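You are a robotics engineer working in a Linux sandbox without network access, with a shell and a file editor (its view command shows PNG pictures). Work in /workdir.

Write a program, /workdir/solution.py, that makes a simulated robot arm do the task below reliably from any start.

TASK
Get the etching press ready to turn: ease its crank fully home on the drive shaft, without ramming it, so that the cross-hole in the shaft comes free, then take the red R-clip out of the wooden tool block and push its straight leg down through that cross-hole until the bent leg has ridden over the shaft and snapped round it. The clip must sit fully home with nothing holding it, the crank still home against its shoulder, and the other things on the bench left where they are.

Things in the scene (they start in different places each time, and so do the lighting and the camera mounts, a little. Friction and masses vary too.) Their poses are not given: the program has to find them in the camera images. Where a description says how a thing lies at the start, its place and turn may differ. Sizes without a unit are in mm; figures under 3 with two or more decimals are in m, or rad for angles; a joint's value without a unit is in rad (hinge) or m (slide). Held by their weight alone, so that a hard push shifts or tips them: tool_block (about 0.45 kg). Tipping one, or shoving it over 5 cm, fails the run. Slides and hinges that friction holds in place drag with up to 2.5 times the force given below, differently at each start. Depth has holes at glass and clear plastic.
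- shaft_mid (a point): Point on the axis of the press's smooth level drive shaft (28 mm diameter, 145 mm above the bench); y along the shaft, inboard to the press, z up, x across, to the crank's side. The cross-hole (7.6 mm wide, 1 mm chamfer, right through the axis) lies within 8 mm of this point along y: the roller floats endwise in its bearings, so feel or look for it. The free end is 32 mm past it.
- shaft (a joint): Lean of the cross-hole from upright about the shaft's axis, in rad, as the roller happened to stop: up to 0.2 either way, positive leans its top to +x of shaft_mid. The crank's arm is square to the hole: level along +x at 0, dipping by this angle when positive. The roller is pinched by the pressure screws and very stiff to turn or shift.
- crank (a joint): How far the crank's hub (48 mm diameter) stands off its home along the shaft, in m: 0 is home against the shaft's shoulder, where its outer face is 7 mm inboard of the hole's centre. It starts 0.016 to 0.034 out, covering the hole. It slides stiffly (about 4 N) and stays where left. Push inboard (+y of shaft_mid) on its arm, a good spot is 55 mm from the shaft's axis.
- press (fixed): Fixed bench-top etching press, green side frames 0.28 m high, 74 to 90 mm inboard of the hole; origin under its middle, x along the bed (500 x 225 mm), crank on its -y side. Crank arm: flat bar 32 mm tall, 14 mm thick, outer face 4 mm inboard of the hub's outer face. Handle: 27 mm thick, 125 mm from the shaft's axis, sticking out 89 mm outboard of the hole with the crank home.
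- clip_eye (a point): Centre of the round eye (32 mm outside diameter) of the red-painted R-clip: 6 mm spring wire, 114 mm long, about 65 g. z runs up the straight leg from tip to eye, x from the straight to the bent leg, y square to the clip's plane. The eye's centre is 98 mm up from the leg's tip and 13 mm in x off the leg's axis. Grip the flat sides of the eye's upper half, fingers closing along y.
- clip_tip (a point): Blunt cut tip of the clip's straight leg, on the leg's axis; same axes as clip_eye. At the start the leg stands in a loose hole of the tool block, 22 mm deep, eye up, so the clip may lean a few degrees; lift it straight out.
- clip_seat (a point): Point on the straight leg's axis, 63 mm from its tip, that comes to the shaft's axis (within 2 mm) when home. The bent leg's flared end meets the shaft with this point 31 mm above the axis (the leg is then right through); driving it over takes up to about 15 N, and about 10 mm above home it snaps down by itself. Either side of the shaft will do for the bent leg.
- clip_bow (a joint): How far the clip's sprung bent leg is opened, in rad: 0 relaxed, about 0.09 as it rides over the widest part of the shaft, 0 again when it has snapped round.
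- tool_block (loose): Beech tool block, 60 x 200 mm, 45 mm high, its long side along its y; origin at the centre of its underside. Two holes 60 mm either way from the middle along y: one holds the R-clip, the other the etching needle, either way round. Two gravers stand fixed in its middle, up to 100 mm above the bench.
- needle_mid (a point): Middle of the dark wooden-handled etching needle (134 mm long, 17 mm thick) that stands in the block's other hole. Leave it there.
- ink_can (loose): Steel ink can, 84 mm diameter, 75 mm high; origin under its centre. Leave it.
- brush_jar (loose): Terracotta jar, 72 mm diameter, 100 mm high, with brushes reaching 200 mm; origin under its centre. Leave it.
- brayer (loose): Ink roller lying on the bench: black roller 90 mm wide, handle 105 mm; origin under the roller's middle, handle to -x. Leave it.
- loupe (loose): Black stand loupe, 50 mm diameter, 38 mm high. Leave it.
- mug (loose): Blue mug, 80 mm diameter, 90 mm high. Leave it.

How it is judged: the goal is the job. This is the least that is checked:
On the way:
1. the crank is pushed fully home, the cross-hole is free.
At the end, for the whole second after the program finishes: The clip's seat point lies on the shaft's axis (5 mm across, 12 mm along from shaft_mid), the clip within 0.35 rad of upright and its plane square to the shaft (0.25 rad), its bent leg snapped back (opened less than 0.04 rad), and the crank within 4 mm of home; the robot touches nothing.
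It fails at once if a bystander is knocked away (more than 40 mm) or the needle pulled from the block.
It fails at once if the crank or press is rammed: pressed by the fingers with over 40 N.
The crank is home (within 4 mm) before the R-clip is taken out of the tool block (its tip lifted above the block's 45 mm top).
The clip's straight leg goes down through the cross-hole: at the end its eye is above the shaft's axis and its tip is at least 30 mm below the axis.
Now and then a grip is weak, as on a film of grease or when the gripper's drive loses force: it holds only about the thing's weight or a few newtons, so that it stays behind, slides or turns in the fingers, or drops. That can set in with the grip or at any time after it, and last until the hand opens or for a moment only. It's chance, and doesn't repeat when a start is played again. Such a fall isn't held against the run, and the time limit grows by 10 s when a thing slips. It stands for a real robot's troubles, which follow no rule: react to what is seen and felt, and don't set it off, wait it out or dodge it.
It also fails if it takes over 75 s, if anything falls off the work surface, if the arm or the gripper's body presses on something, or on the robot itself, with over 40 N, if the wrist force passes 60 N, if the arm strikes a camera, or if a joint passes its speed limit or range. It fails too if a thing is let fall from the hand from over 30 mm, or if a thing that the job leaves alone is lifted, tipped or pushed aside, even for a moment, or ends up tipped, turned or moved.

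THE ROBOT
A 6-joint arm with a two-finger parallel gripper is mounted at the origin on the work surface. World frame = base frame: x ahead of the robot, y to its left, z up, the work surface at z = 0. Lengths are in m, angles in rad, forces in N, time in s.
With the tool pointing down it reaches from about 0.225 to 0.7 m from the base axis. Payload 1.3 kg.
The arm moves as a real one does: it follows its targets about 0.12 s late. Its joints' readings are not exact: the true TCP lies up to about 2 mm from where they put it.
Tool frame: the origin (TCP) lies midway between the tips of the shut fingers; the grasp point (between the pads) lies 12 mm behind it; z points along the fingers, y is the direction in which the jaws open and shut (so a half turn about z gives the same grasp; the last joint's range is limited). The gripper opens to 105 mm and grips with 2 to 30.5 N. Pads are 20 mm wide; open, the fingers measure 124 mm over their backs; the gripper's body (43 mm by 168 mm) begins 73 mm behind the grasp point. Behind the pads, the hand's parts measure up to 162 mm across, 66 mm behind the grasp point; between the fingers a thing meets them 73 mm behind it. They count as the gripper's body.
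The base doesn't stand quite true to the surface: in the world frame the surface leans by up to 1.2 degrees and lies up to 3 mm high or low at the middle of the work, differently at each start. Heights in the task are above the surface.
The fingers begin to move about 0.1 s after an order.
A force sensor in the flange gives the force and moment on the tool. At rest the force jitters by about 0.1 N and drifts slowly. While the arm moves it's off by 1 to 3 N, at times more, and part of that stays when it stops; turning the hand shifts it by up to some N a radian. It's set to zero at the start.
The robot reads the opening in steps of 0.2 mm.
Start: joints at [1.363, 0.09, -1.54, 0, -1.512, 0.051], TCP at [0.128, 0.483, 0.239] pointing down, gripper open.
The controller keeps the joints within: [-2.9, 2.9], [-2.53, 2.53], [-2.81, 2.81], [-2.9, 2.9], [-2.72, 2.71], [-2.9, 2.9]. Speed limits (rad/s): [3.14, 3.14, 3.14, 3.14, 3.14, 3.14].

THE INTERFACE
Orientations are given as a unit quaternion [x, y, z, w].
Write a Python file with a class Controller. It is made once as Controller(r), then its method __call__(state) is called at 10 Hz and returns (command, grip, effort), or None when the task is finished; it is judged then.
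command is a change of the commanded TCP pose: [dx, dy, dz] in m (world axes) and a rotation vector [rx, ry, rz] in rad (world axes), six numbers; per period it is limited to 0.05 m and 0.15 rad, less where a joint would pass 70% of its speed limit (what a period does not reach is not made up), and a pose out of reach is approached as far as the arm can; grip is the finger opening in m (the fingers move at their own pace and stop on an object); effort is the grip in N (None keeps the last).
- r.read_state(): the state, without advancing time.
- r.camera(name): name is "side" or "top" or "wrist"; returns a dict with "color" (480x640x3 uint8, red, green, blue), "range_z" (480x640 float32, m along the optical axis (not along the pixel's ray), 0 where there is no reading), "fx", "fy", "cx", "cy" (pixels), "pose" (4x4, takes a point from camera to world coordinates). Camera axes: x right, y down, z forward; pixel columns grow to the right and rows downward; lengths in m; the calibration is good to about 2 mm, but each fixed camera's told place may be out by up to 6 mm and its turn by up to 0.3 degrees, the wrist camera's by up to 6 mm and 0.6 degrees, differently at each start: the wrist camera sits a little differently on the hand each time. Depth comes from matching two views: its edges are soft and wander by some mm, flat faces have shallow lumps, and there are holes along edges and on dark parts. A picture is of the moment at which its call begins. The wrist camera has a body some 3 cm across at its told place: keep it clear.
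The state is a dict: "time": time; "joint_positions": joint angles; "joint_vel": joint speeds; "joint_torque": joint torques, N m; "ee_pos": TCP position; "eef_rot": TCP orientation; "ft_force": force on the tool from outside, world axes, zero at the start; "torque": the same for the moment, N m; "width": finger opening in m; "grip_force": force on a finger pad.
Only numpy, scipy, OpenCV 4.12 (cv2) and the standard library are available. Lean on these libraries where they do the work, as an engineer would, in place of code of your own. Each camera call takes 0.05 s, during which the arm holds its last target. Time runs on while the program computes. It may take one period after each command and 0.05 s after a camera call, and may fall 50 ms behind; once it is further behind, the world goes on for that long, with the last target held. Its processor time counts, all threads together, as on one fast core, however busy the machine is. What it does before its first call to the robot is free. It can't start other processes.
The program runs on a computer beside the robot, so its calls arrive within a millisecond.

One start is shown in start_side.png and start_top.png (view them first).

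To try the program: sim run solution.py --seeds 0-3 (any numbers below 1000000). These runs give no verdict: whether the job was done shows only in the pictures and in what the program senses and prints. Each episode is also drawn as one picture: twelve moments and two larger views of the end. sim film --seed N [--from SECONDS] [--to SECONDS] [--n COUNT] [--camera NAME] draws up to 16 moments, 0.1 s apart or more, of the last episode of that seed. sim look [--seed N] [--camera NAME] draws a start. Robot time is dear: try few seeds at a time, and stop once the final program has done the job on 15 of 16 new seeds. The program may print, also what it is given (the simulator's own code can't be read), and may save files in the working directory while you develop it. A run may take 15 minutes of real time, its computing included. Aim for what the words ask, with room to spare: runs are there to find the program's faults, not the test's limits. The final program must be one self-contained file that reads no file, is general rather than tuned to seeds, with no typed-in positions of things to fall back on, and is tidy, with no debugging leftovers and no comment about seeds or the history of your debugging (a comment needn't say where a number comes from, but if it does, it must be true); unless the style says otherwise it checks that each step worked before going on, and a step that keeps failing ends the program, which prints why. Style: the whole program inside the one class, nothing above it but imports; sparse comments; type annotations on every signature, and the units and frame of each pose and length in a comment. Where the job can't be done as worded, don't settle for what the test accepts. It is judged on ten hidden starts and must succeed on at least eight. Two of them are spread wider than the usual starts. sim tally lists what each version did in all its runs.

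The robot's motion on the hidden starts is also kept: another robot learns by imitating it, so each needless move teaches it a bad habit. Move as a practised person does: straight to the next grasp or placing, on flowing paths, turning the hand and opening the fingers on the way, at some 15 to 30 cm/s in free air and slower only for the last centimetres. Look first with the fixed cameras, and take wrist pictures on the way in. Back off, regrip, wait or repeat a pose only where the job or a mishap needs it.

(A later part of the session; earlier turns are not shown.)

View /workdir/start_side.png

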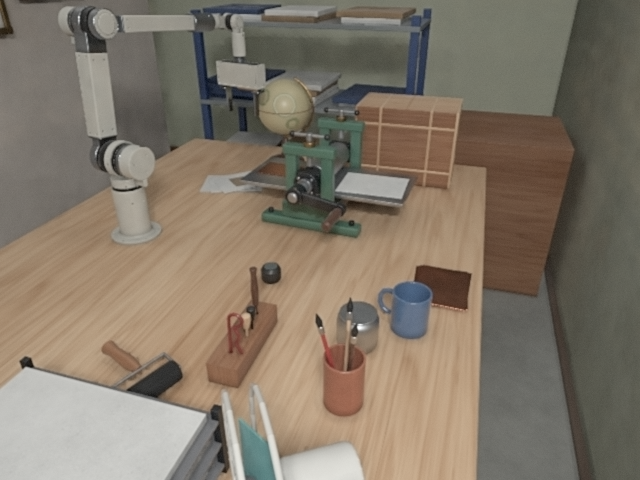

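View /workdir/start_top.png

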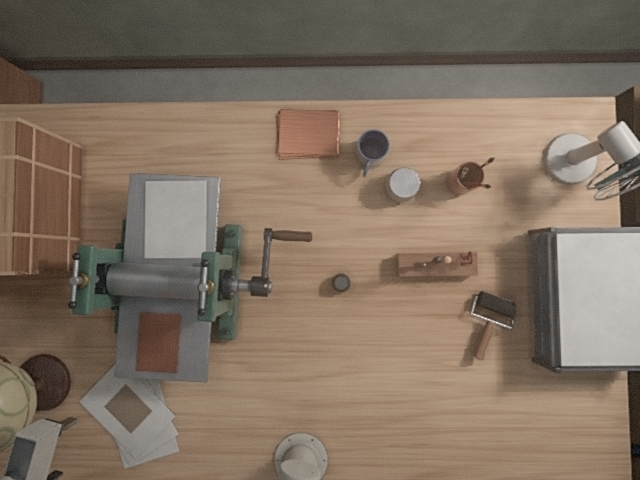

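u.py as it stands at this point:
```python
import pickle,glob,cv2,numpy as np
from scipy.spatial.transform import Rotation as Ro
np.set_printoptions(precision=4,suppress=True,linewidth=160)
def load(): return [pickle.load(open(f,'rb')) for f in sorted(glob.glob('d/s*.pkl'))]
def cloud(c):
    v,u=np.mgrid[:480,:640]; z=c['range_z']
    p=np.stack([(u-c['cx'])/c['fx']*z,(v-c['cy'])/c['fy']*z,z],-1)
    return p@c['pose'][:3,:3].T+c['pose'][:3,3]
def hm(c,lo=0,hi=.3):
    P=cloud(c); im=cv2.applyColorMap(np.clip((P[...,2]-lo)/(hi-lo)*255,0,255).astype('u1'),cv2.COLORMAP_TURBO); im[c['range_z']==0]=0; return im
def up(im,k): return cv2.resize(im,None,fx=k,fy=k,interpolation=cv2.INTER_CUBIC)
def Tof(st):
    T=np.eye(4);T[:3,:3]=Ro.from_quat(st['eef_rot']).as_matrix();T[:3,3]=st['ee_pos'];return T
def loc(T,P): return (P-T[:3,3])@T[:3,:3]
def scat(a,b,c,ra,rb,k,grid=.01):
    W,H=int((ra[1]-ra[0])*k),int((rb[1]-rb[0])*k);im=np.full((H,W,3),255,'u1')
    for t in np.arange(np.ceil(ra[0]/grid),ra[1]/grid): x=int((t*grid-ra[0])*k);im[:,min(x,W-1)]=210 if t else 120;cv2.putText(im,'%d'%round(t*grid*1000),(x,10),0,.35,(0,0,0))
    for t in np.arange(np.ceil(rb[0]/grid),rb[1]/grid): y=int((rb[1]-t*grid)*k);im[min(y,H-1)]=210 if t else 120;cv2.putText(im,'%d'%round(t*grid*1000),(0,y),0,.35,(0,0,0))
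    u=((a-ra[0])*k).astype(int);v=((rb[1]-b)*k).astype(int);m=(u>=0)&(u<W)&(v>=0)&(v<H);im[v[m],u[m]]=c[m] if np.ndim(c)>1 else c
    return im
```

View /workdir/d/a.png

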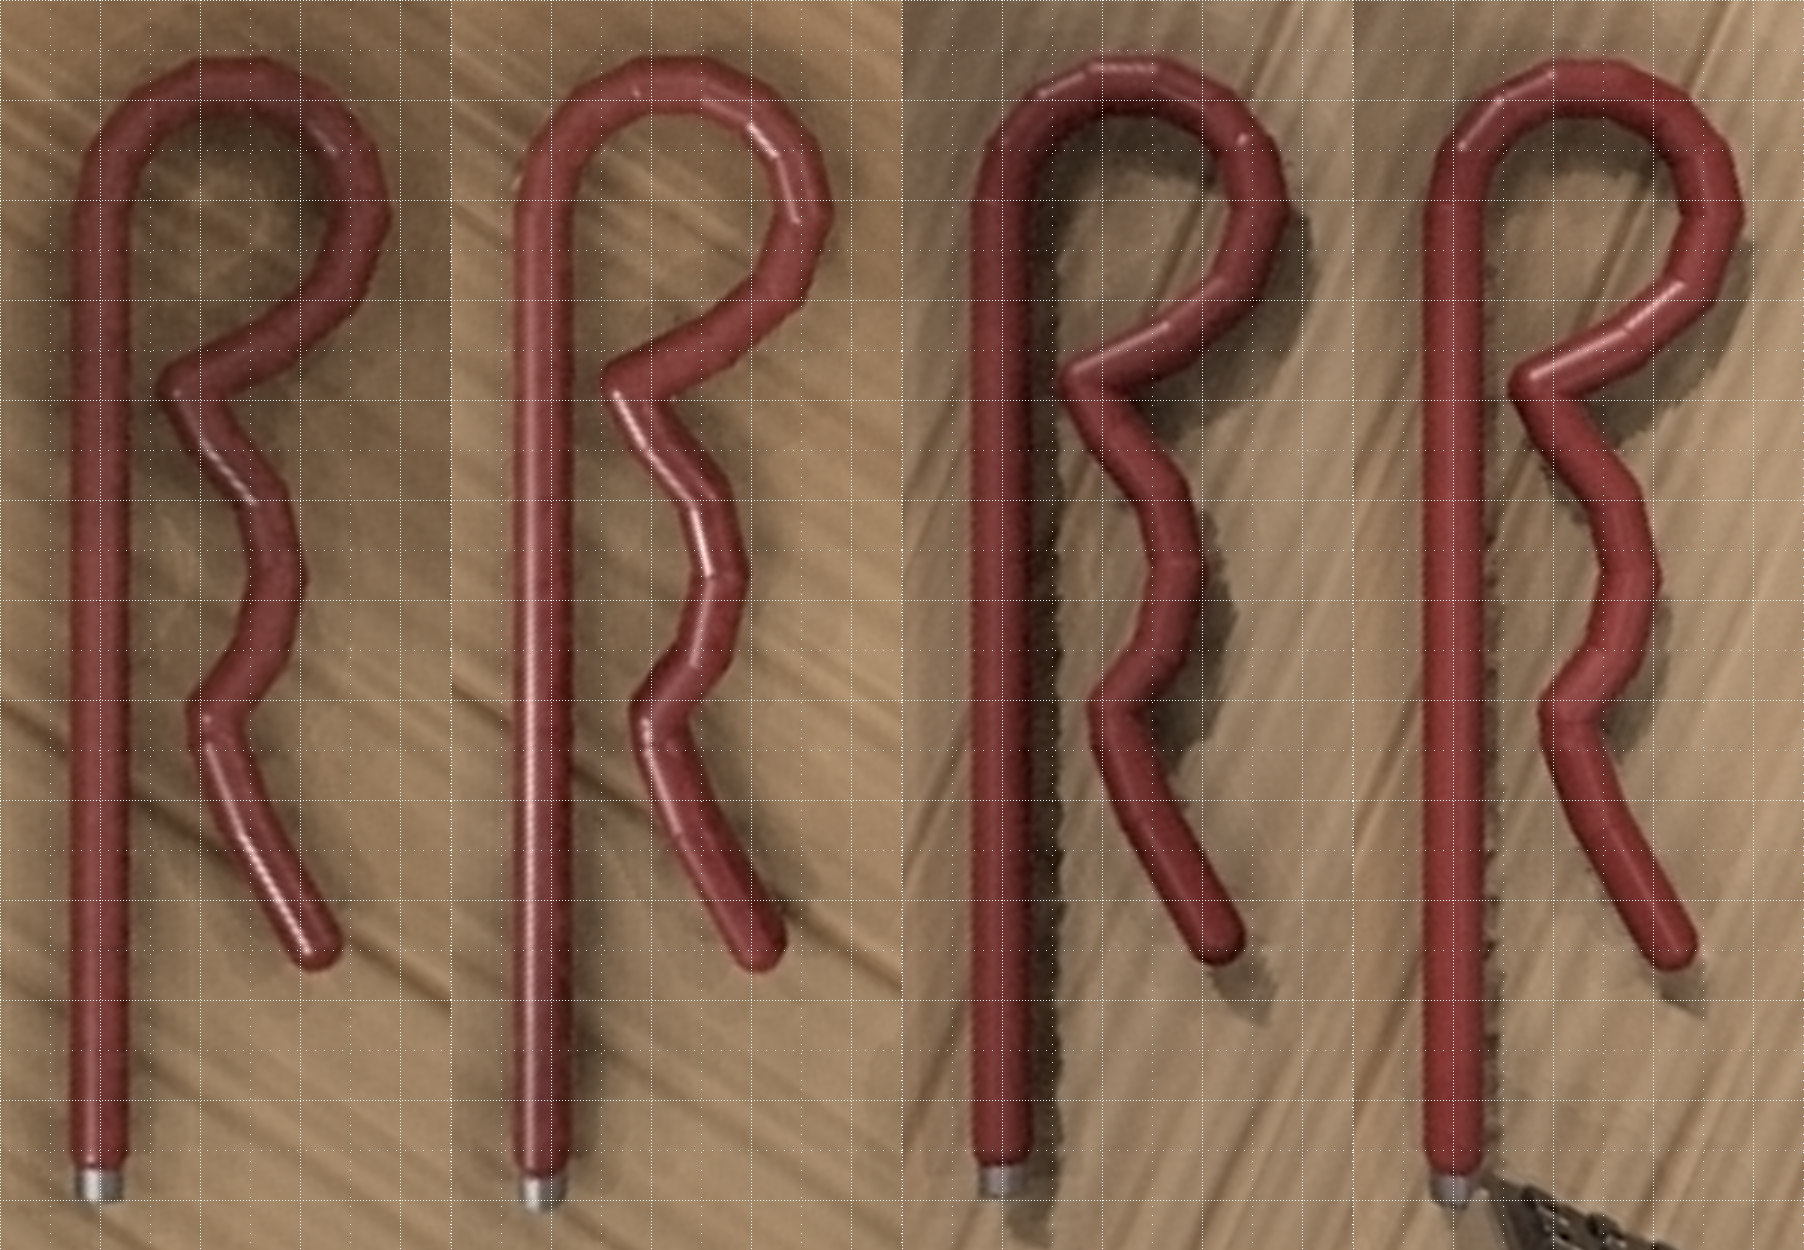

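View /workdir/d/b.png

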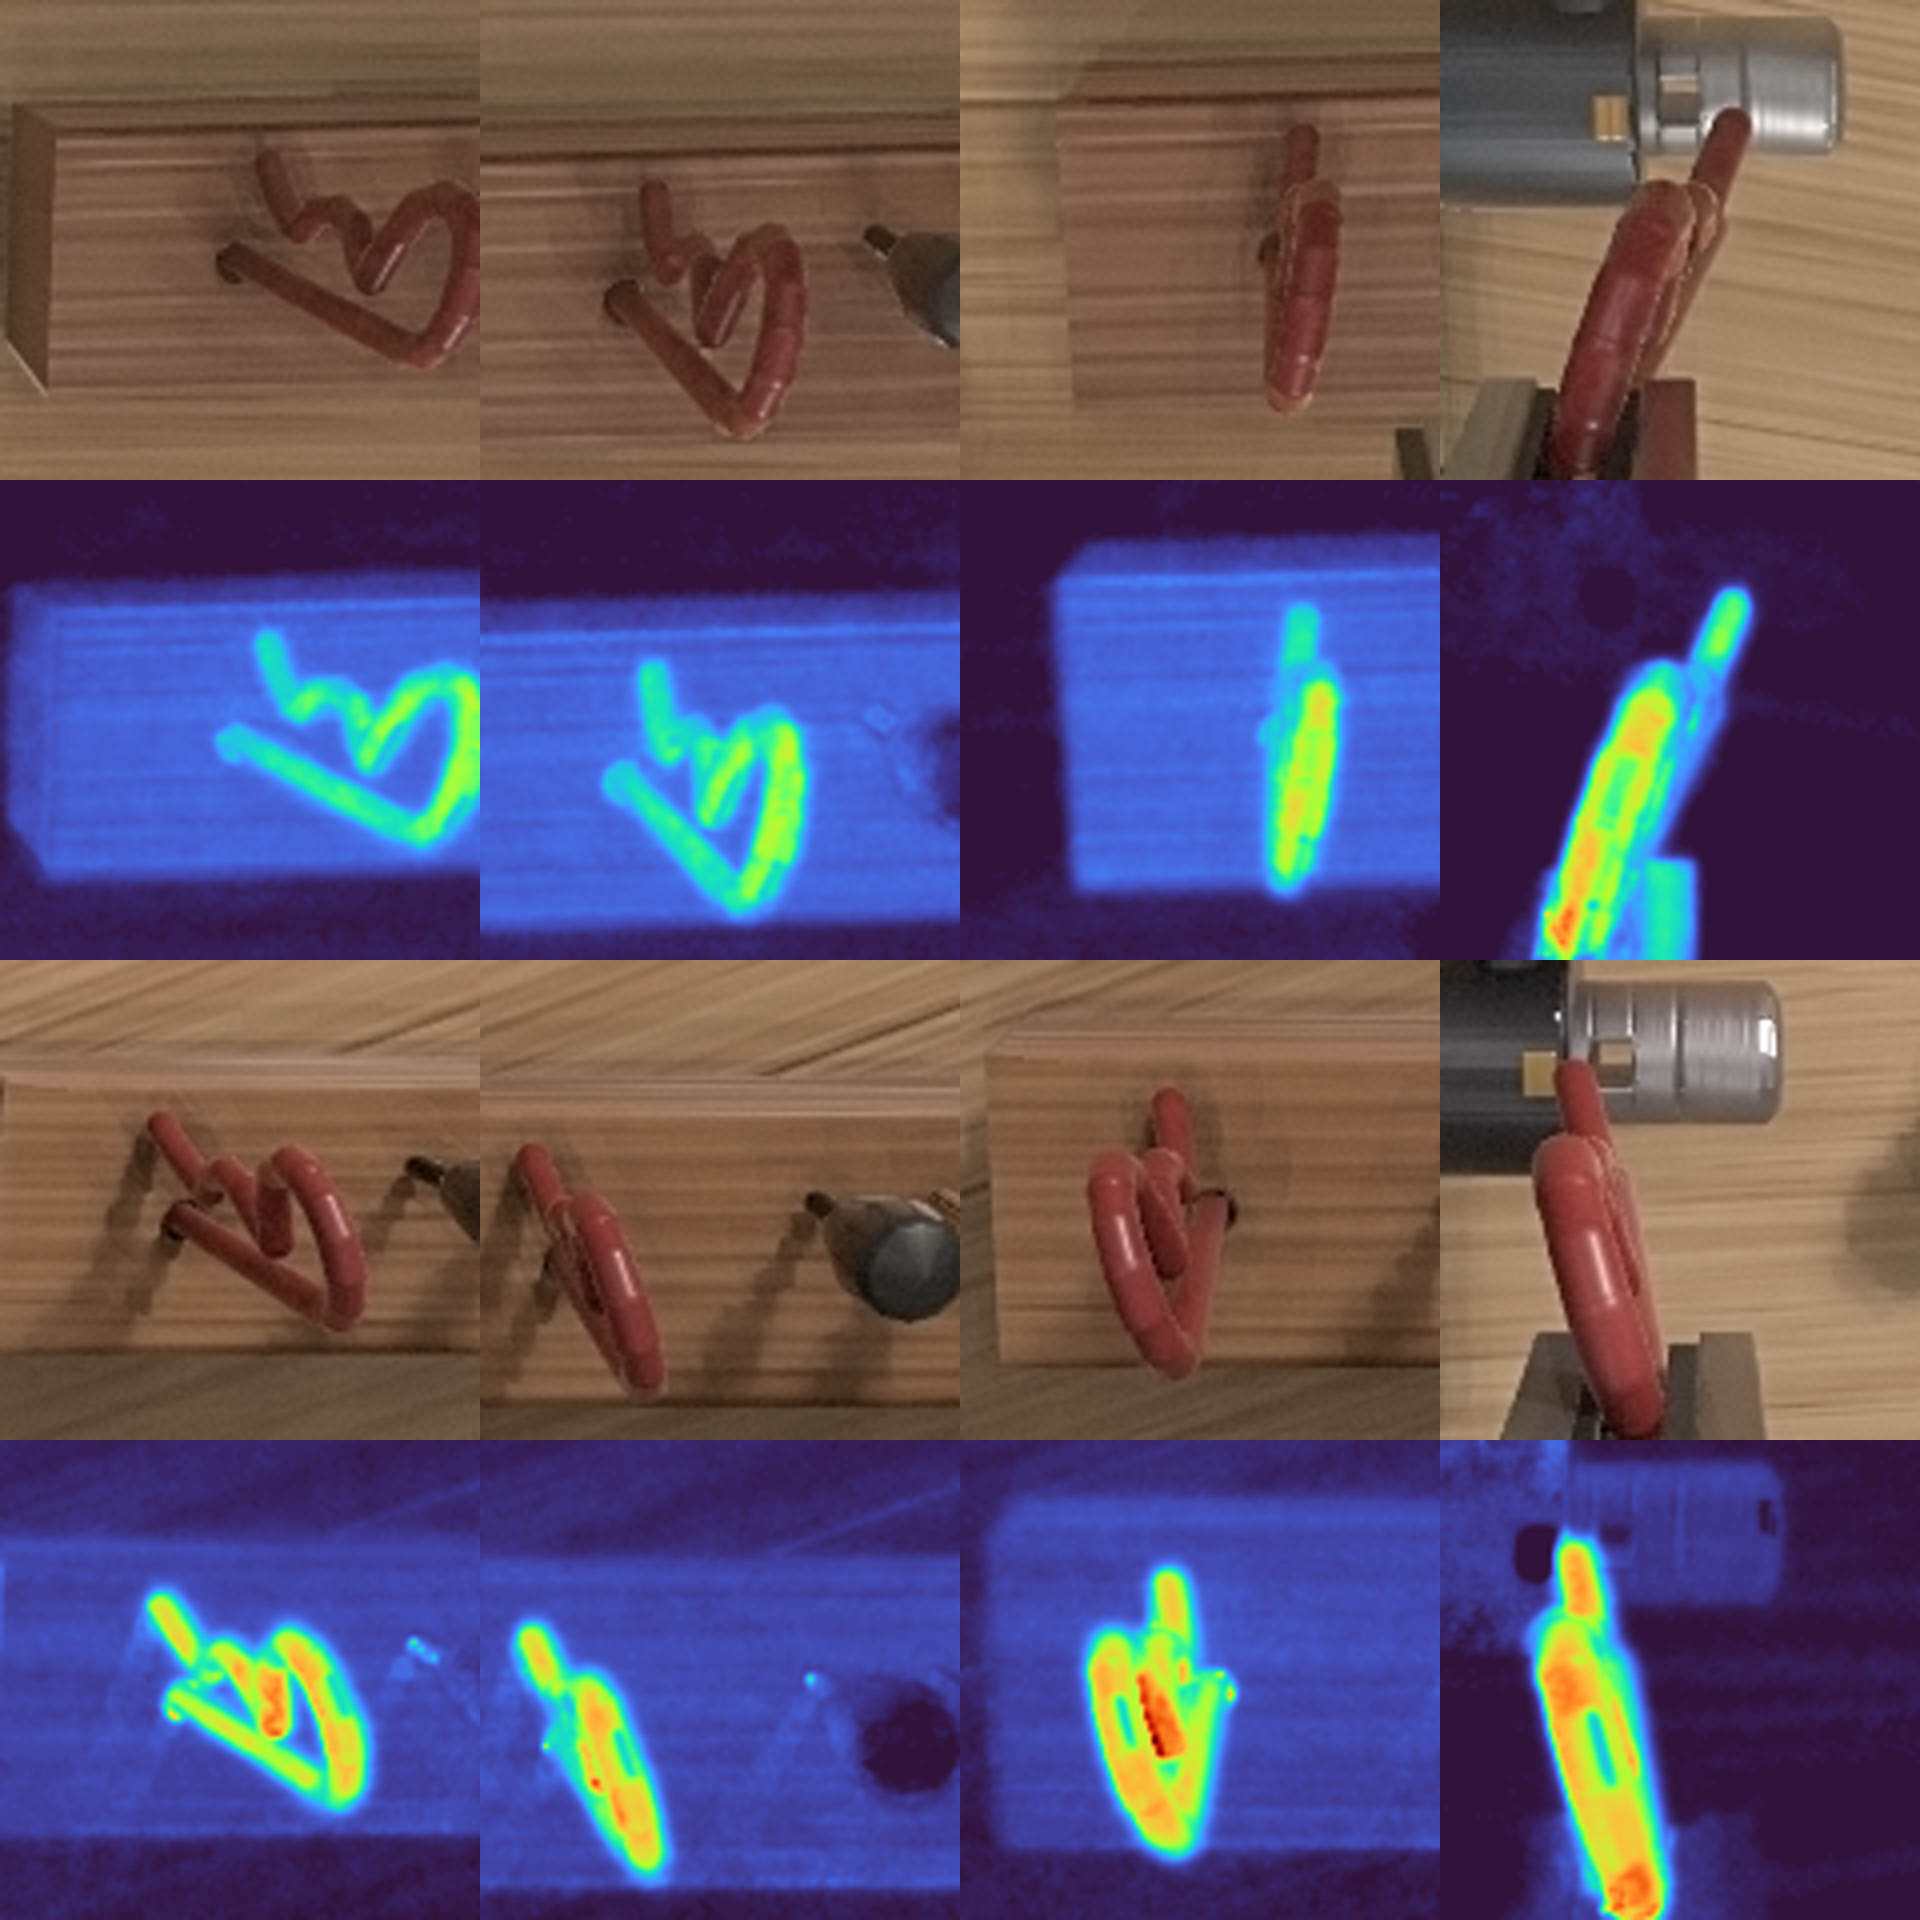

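```bash
cd /workdir; cat > perc.py <<'E'
    # ---------------------------------------------------------------- geometry

    @staticmethod
    def _pose(shift: ArrayLike = (0, 0, 0), turn: ArrayLike = (0, 0, 0)) -> np.ndarray:
        """4x4 pose from a shift (m) and a rotation vector (rad), both in the parent frame."""
        pose = np.eye(4)
        pose[:3, :3] = cv2.Rodrigues(np.array(turn, float))[0]
        pose[:3, 3] = shift
        return pose

    @staticmethod
    def _out(pose: np.ndarray, points: ArrayLike) -> np.ndarray:
        """Points (m) from the frame of the pose to its parent frame."""
        return np.asarray(points) @ pose[:3, :3].T + pose[:3, 3]

    @staticmethod
    def _into(pose: np.ndarray, points: ArrayLike) -> np.ndarray:
        """Points (m) from the parent frame to the frame of the pose."""
        return (np.asarray(points) - pose[:3, 3]) @ pose[:3, :3]

    def _turned(self, centre: ArrayLike, turn: ArrayLike) -> np.ndarray:
        """Pose that turns by a rotation vector (rad) about a centre (m), both in the parent frame."""
        return self._pose(centre, turn) @ self._pose(np.negative(centre))

    def _on_bench(self, place: np.ndarray, height: float, yaw: float) -> np.ndarray:
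        """World pose, square to the bench, at a height (m) over a world x, y (m), turned by yaw (rad)."""
        slope_x, slope_y, level = self.bench
        z = slope_x * place[0] + slope_y * place[1] + level + height
        return self._pose((place[0], place[1], z), (slope_y, -slope_x, 0)) @ self._pose(turn=(0, 0, yaw))

    def _height(self, points: np.ndarray) -> np.ndarray:
        """Height (m) of world points (m) above the bench."""
        return points[..., 2] - points[..., :2] @ self.bench[:2] - self.bench[2]

    @staticmethod
    def _yaw(pose: np.ndarray) -> float:
        """Heading (rad, world) of the x axis of a world pose."""
        return float(np.arctan2(pose[1, 0], pose[0, 0]))

    # ---------------------------------------------------------------- pictures

    def _wrist_picture(self) -> dict:
        """Wrist picture with the corrected camera pose and, as "hand", the TCP pose (world, m)."""
        picture = self.robot.camera("wrist")
        picture["hand"] = picture["pose"] @ np.linalg.inv(self.told_mount)
        picture["pose"] = picture["hand"] @ self.mount
        return picture

    def _project(self, picture: dict, points: np.ndarray) -> tuple[np.ndarray, np.ndarray]:
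        """Pixels (column, row) and depths (m, camera frame) of world points (m)."""
        local = self._into(picture["pose"], points)
        depth = np.maximum(local[..., 2], 0.01)
        pixels = local[..., :2] / depth[..., None] * (picture["fx"], picture["fy"]) + (picture["cx"], picture["cy"])
        return pixels, depth

    def _cloud(self, picture: dict, stride: int) -> np.ndarray:
        """World points (m) of every stride-th pixel, NaN where there is no depth."""
        depth = picture["range_z"][::stride, ::stride]
        depth = np.where(depth > 0, depth, np.nan)
        row, column = np.indices(depth.shape) * stride
        rays = np.dstack([(column - picture["cx"]) / picture["fx"], (row - picture["cy"]) / picture["fy"], np.ones(depth.shape)])
        return self._out(picture["pose"], rays * depth[..., None])

    def _sample(self, picture: dict, points: np.ndarray) -> np.ndarray:
        """Colours seen at a grid of world points (m)."""
        pixels = self._project(picture, points)[0].astype(np.float32)
        return cv2.remap(picture["color"], pixels, None, cv2.INTER_CUBIC).astype(np.float32)

    @staticmethod
    def _redness(colour: np.ndarray) -> np.ndarray:
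        """About 0 for greys and wood, 0.15 or more for red paint."""
        red, green, blue = np.moveaxis(colour.astype(np.float32), -1, 0)
        return (red - 2 * green + blue) / (red + green + blue + 30)

    def _calibrate_wrist(self) -> None:
        """Correct the wrist camera's told place by where it sees the open fingers."""
        picture = self.robot.camera("wrist")
        self.told_mount = np.linalg.inv(self._hand()) @ picture["pose"]
        points = self._into(self._hand(), self._cloud(picture, 1)[200:]).reshape(-1, 3)  # tool frame, m
        points = points[(np.abs(points[:, 0]) < 0.02) & (points[:, 2] > -0.07) & (points[:, 2] < -0.012)]
        seen = []
        for side in (-1, 1):
            x, y, z = (points[points[:, 1] * side > 0.03] * (1, side, 1)).T
            if len(x) < 500:
                raise RuntimeError("the wrist camera does not show the open fingers")
            front = np.percentile(x, 85)
            inner = x < front - 0.003
            pad = np.median(y[inner & (z > -0.036)])
            ledge = inner & (np.abs(y - pad - 0.0014) < 0.0005) & (np.abs(z - self.PAD_END) < 0.008)
            seen.append((front, pad * side, np.median(z[ledge]) if ledge.any() else self.PAD_END))
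        error = np.mean(seen, axis=0) - (self.FINGER_FRONT, 0, self.PAD_END)
        self.mount = self._pose(-np.clip(error, -0.008, 0.008)) @ self.told_mount

    # ---------------------------------------------------------------- survey from above

    def _find_slab(self, picture: dict, mask: np.ndarray, size: ArrayLike, yaws: np.ndarray) -> np.ndarray:
        """World pose (m) on the bench of the box (length, width, height in m) whose top best fills the mask."""
        cell = 0.005
        places = np.moveaxis(np.mgrid[0.1:0.95:cell, -0.65:0.7:cell], 0, -1)  # world x, y, m
        tops = np.dstack([places, places @ self.bench[:2] + self.bench[2] + size[2]])
        pixels = self._project(picture, tops)[0].astype(np.float32)
        plan = cv2.remap(mask.astype(np.float32), pixels, None, cv2.INTER_LINEAR)
        half = int(np.hypot(size[0], size[1]) / 2 / cell) + 4
        x, y = np.mgrid[-half:half + 1, -half:half + 1] * cell
        found = []
        for yaw in yaws:
            outside = np.maximum(np.abs(x * np.cos(yaw) + y * np.sin(yaw)) - size[0] / 2,
                                 np.abs(y * np.cos(yaw) - x * np.sin(yaw)) - size[1] / 2)
            kernel = (np.clip(-outside / cell, -1, 1) * (outside < 0.016)).astype(np.float32)
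            score = cv2.filter2D(plan, -1, kernel / kernel[kernel > 0].sum(), borderType=cv2.BORDER_CONSTANT)
            _, best, _, (column, row) = cv2.minMaxLoc(score)
            found.append((best, row, column, yaw))
        best, row, column, yaw = max(found)
        if best < 0.4:
            raise RuntimeError(f"the top camera shows nothing of size {size} m")
        return self._on_bench(places[row, column], 0, yaw)

    def _survey(self) -> None:
        """Bench plane and rough poses of the crank and the clip, from the top camera."""
        picture = self.robot.camera("top")
        points = self._cloud(picture, 1)
        flat = points[::5, ::5].reshape(-1, 3)
        flat = flat[(np.abs(flat - (0.45, 0, 0)) < (0.35, 0.6, 0.03)).all(axis=1)]
        for band in (0.02, 0.008, 0.005, 0.005):
            self.bench = np.linalg.lstsq(np.c_[flat[:, :2], np.ones(len(flat))], flat[:, 2], rcond=None)[0]
            flat = flat[np.abs(self._height(flat)) < band]
        height = self._height(points)
        wooden = picture["color"][..., 0] > 1.15 * picture["color"][..., 1]
        bed = self._find_slab(picture, np.abs(height - self.BED[2]) < 0.02, self.BED, np.arange(-0.7, 0.71, 0.035))
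        block = self._find_slab(picture, wooden & (np.abs(height - self.BLOCK[2]) < 0.015), self.BLOCK,
                                np.arange(-1.54, 1.55, 0.07))
        self.crank = bed @ self._pose(self.CRANK_BY_BED)
        sockets = [block @ self._pose((0, y, self.BLOCK[2] - 0.022)) for y in (-0.06, 0.06)]
        around_eye = np.moveaxis(np.mgrid[-0.025:0.026:0.0025, -0.025:0.026:0.0025, 0.098:0.099], 0, -1)[:, :, 0]
        reds = [np.sort(self._redness(self._sample(picture, self._out(socket, around_eye))), axis=None)[-12:].mean()
                for socket in sockets]
        self.clip = sockets[int(np.argmax(reds))]

    # ---------------------------------------------------------------- crank and cross-hole

    @staticmethod
    def _crank_distance(points: np.ndarray) -> np.ndarray:
        """Signed distance (m) of points (m, crank frame) from the hub, shaft, arm and handle."""
        x, y, z = points.T
        radius = np.hypot(x, z)
        hub = np.maximum(radius - 0.024, np.abs(y - 0.021) - 0.021)
        arm = np.maximum.reduce([np.abs(x - 0.0625) - 0.0625, np.abs(y - 0.011) - 0.007, np.abs(z) - 0.016])
        handle = np.maximum(np.hypot(x - 0.125, z) - 0.0128, y - 0.018)
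        return np.minimum.reduce([hub, radius - 0.014, arm, handle])

    def _fit_crank(self, picture: dict, rough: bool = False) -> bool:
        """Fit the crank's pose to the wrist depth; tell whether that worked."""
        cloud = self._cloud(picture, 2)
        smooth = np.hypot(*np.gradient(picture["range_z"][::2, ::2])) < 0.004
        cloud = cloud[smooth & (self._into(picture["hand"], cloud)[..., 2] > 0.008)]
        start = self.crank
        if rough:
            x, y, z = self._into(start, cloud).T
            near = (np.abs(y - 0.01) < 0.035) & (np.abs(z) < 0.05)
            arm, hub = near & (np.abs(x - 0.065) < 0.02), near & (np.abs(x) < 0.04) & (y < 0.02)
            if min(arm.sum(), hub.sum()) < 20:
                return False
            top = np.percentile(z[hub], 95)
            start = start @ self._pose((np.median(x[hub & (z > top - 0.004)]), np.median(y[arm]) - 0.009, top - 0.024))
        local = self._into(start, cloud)
        cloud = cloud[(np.abs(local - (0.06, -0.02, 0)) < (0.095, 0.058, 0.05)).all(axis=1)]
        if len(cloud) < 200:
            return False
        cloud = cloud[::len(cloud) // 700 + 1]
        yaw = np.arctan2(-start[0, 1], start[1, 1])
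        level = self._on_bench(start[:3, 3], float(self._height(start[:3, 3])), yaw)

        def placed(change: np.ndarray) -> np.ndarray:
            return level @ self._pose(change[:3], (0, 0, change[3])) @ self._pose(turn=(0, change[4], 0))

        change = np.array([0, 0, 0, 0, self.lean])
        for loss, scale in (("soft_l1", 0.002), ("cauchy", 0.0007))[not rough:]:
            fit = least_squares(lambda c: self._crank_distance(self._into(placed(c), cloud)), change, loss=loss,
                                f_scale=scale, x_scale=[0.001] * 3 + [0.01] * 2, xtol=1e-3, ftol=1e-3, max_nfev=20)
            change = fit.x
        if np.median(np.abs(fit.fun)) > 0.0012 or abs(change[4]) > 0.3:
            return False
        self.crank, self.lean = placed(change), float(change[4])
        self.bench[2] += self._height(self.crank[:3, 3]) - self.SHAFT_HEIGHT
        return True
E
cat > head.py <<'E'
from collections.abc import Callable, Generator

import cv2
import numpy as np
from numpy.typing import ArrayLike
from scipy.interpolate import BPoly
from scipy.ndimage import map_coordinates
from scipy.optimize import least_squares
from scipy.spatial.distance import cdist
from scipy.spatial.transform import Rotation


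class Controller:
    FINGER_FRONT = 0.008
    PAD_END = -0.046
    BED = (0.5, 0.225, 0.106)
    BLOCK = (0.06, 0.2, 0.045)
    SHAFT_HEIGHT = 0.145
    CRANK_BY_BED = (-0.014, -0.25, 0.14)
    def _hand(s):
        T=np.eye(4);T[:3,:3]=Rotation.from_quat(s.state['eef_rot']).as_matrix();T[:3,3]=s.state['ee_pos'];return T
E
cat head.py perc.py > tp.py; cat > v.py <<'E'
from u import *
from tp import Controller
import time
class Rb:
    def camera(s,n): return dict(s.p[n])
D=load();tops={int(abs(d['top']['pose'][0,3])*1e5):d for d in D}
def mk(d):
    c=Controller.__new__(Controller);c.robot=Rb();c.robot.p=d;c.state=d['st'];c.lean=0;t=time.process_time();c._calibrate_wrist();t1=time.process_time();c._survey();print((c.mount-c.told_mount)[:3,3]*1e3,c.crank[:3,3],c.clip[:3,3],t1-t,time.process_time()-t1);return c
o=[]
for d in D:
    c=mk(d);pic=c._wrist_picture()
    # finger overlay
    im=up(pic['color'][...,::-1],4)
    for s in(-1,1):
        pts=np.array([[x,s*(d['st']['width']/2+y),z] for x,y,z in[(.008,.003,0),(.008,.008,0),(-.008,0,0),(.008,0,-.046),(-.008,0,-.046)]])
        for q in c._project(pic,c._out(pic['hand'],pts))[0]: cv2.circle(im,tuple(((q+.5)*4).astype(int)),3,(0,255,0),-1)
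    if len(o)<3:o.append(im[1120:1720,340:2100])
cv2.imwrite('d/b.png',np.vstack(o))
rows=[]
for f in[51396,51701,55112]:
    log,pics,info=pickle.load(open(f'd/e{f}.pkl','rb'));c=mk(tops[f]);row=[]
    for n,p,st in pics:
        if n in['moving','above','mid','pre','hole','hole2','over','over2']:
            c.robot.p={'wrist':p};pic=c._wrist_picture();t=time.process_time();ok=c._fit_crank(pic,n in('moving','hole'));print(n,ok,c.crank[:3,3]*1e3,round(c._yaw(c.crank),4),round(c.lean,4),round(time.process_time()-t,3))
            if n[0] in'ho':
                X,Y=np.mgrid[.011:-.011:-.0001,.014:-.026:-.0001];Z=np.where(Y>0,np.sqrt(.024**2-X**2),np.sqrt(.014**2-X**2));im=np.clip(c._sample(pic,c._out(c.crank,np.dstack([X,Y,Z]))),0,255)[...,::-1].astype('u1').copy()
                cv2.rectangle(im,(210-38,110-38),(210+38,110+38),(0,255,0));row.append(im)
    rows.append(np.hstack(row))
cv2.imwrite('d/a.png',np.vstack(rows))
E
OMP_NUM_THREADS=1 python3 v.py
```

View /workdir/d/a.png

View /workdir/d/b.png

```text
[ 2.1344 -0.9786  2.9309] [0.4595 0.0966 0.1519] [ 0.4483 -0.2482  0.0305] 0.03197121800000002 0.21409354800000002
[1.1214 4.6455 1.0444] [0.4822 0.1107 0.1471] [ 0.4804 -0.1501  0.0288] 0.015806833999999936 0.225069203
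[ 3.066   0.0782 -0.3566] [0.6214 0.0928 0.1492] [ 0.4974 -0.2817  0.0257] 0.015775894000000013 0.21810045599999994
[-1.5593  0.5819  2.941 ] [ 0.497  -0.0057  0.1433] [ 0.5579 -0.4145  0.0264] 0.017115824 0.21661893600000015
[-2.9633  0.826  -2.9159] [ 0.603  -0.0696  0.1476] [ 0.589  -0.2708  0.0313] 0.014641554000000001 0.2257036429999999
[-5.5209 -0.6007 -2.249 ] [0.4911 0.1224 0.1426] [ 0.5895 -0.2752  0.0181] 0.011907064999999939 0.21786322700000005
[-1.1387 -1.091   4.8719] [0.4343 0.0557 0.1492] [ 0.4309 -0.1486  0.0323] 0.013386474999999898 0.2269695420000002
[-1.2972  2.6063  2.082 ] [0.6232 0.0255 0.1445] [ 0.4372 -0.1917  0.0216] 0.009205786000000327 0.2144397979999999
[ 2.1344 -0.9786  2.9309] [0.4595 0.0966 0.1519] [ 0.4483 -0.2482  0.0305] 0.020932861999999997 0.2241352729999999
moving True [462.9987 106.3716 147.8264] -0.1852 -0.0269 0.015
above True [463.3087 104.5574 147.5362] -0.1674 -0.0284 0.009
mid True [461.6851 102.2205 148.1039] -0.1999 -0.0274 0.009
pre True [462.6429  99.9802 146.6404] -0.1844 -0.0363 0.008
hole True [468.6877 131.7826 148.132 ] -0.1911 -0.0281 0.015
hole2 True [467.5545 128.1188 148.558 ] -0.1889 -0.0233 0.013
over True [468.6721 130.9152 147.9116] -0.1918 -0.0273 0.009
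over2 True [468.3022 130.1611 148.0489] -0.1772 -0.0276 0.008
[1.1214 4.6455 1.0444] [0.4822 0.1107 0.1471] [ 0.4804 -0.1501  0.0288] 0.009420275999999728 0.21895073600000003
moving True [490.247   94.2674 145.2446] 0.1814 -0.0312 0.013
above True [489.9815  94.4038 145.1818] 0.182 -0.0329 0.007
mid True [490.1921  94.5716 145.1654] 0.1793 -0.0337 0.007
pre True [490.2596  94.4261 144.1764] 0.1818 -0.0116 0.008
hole True [485.0035 124.4121 145.5085] 0.1816 -0.031 0.014
hole2 True [484.4532 125.2896 145.7528] 0.1833 -0.0292 0.008
over True [484.8723 124.9738 145.4228] 0.1804 -0.0316 0.007
over2 True [484.6699 124.9532 145.645 ] 0.1897 -0.0287 0.008
[-1.1387 -1.091   4.8719] [0.4343 0.0557 0.1492] [ 0.4309 -0.1486  0.0323] 0.009012116999999709 0.21866019600000008
moving True [433.3878  61.3867 150.1923] -0.054 0.0609 0.012
above True [433.1985  61.9652 150.2415] -0.0558 0.0602 0.008
mid True [433.1736  60.2804 149.8092] -0.0512 0.0603 0.009
pre True [432.9028  60.4973 149.7412] -0.051 0.0574 0.008
hole True [434.9051  89.0129 149.876 ] -0.0521 0.0565 0.013
hole2 True [434.8715  88.8961 149.9477] -0.0459 0.0574 0.008
over True [434.8605  90.2846 150.0108] -0.0497 0.059 0.007
over2 True [434.8383  89.8764 150.0726] -0.0502 0.0589 0.008
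```

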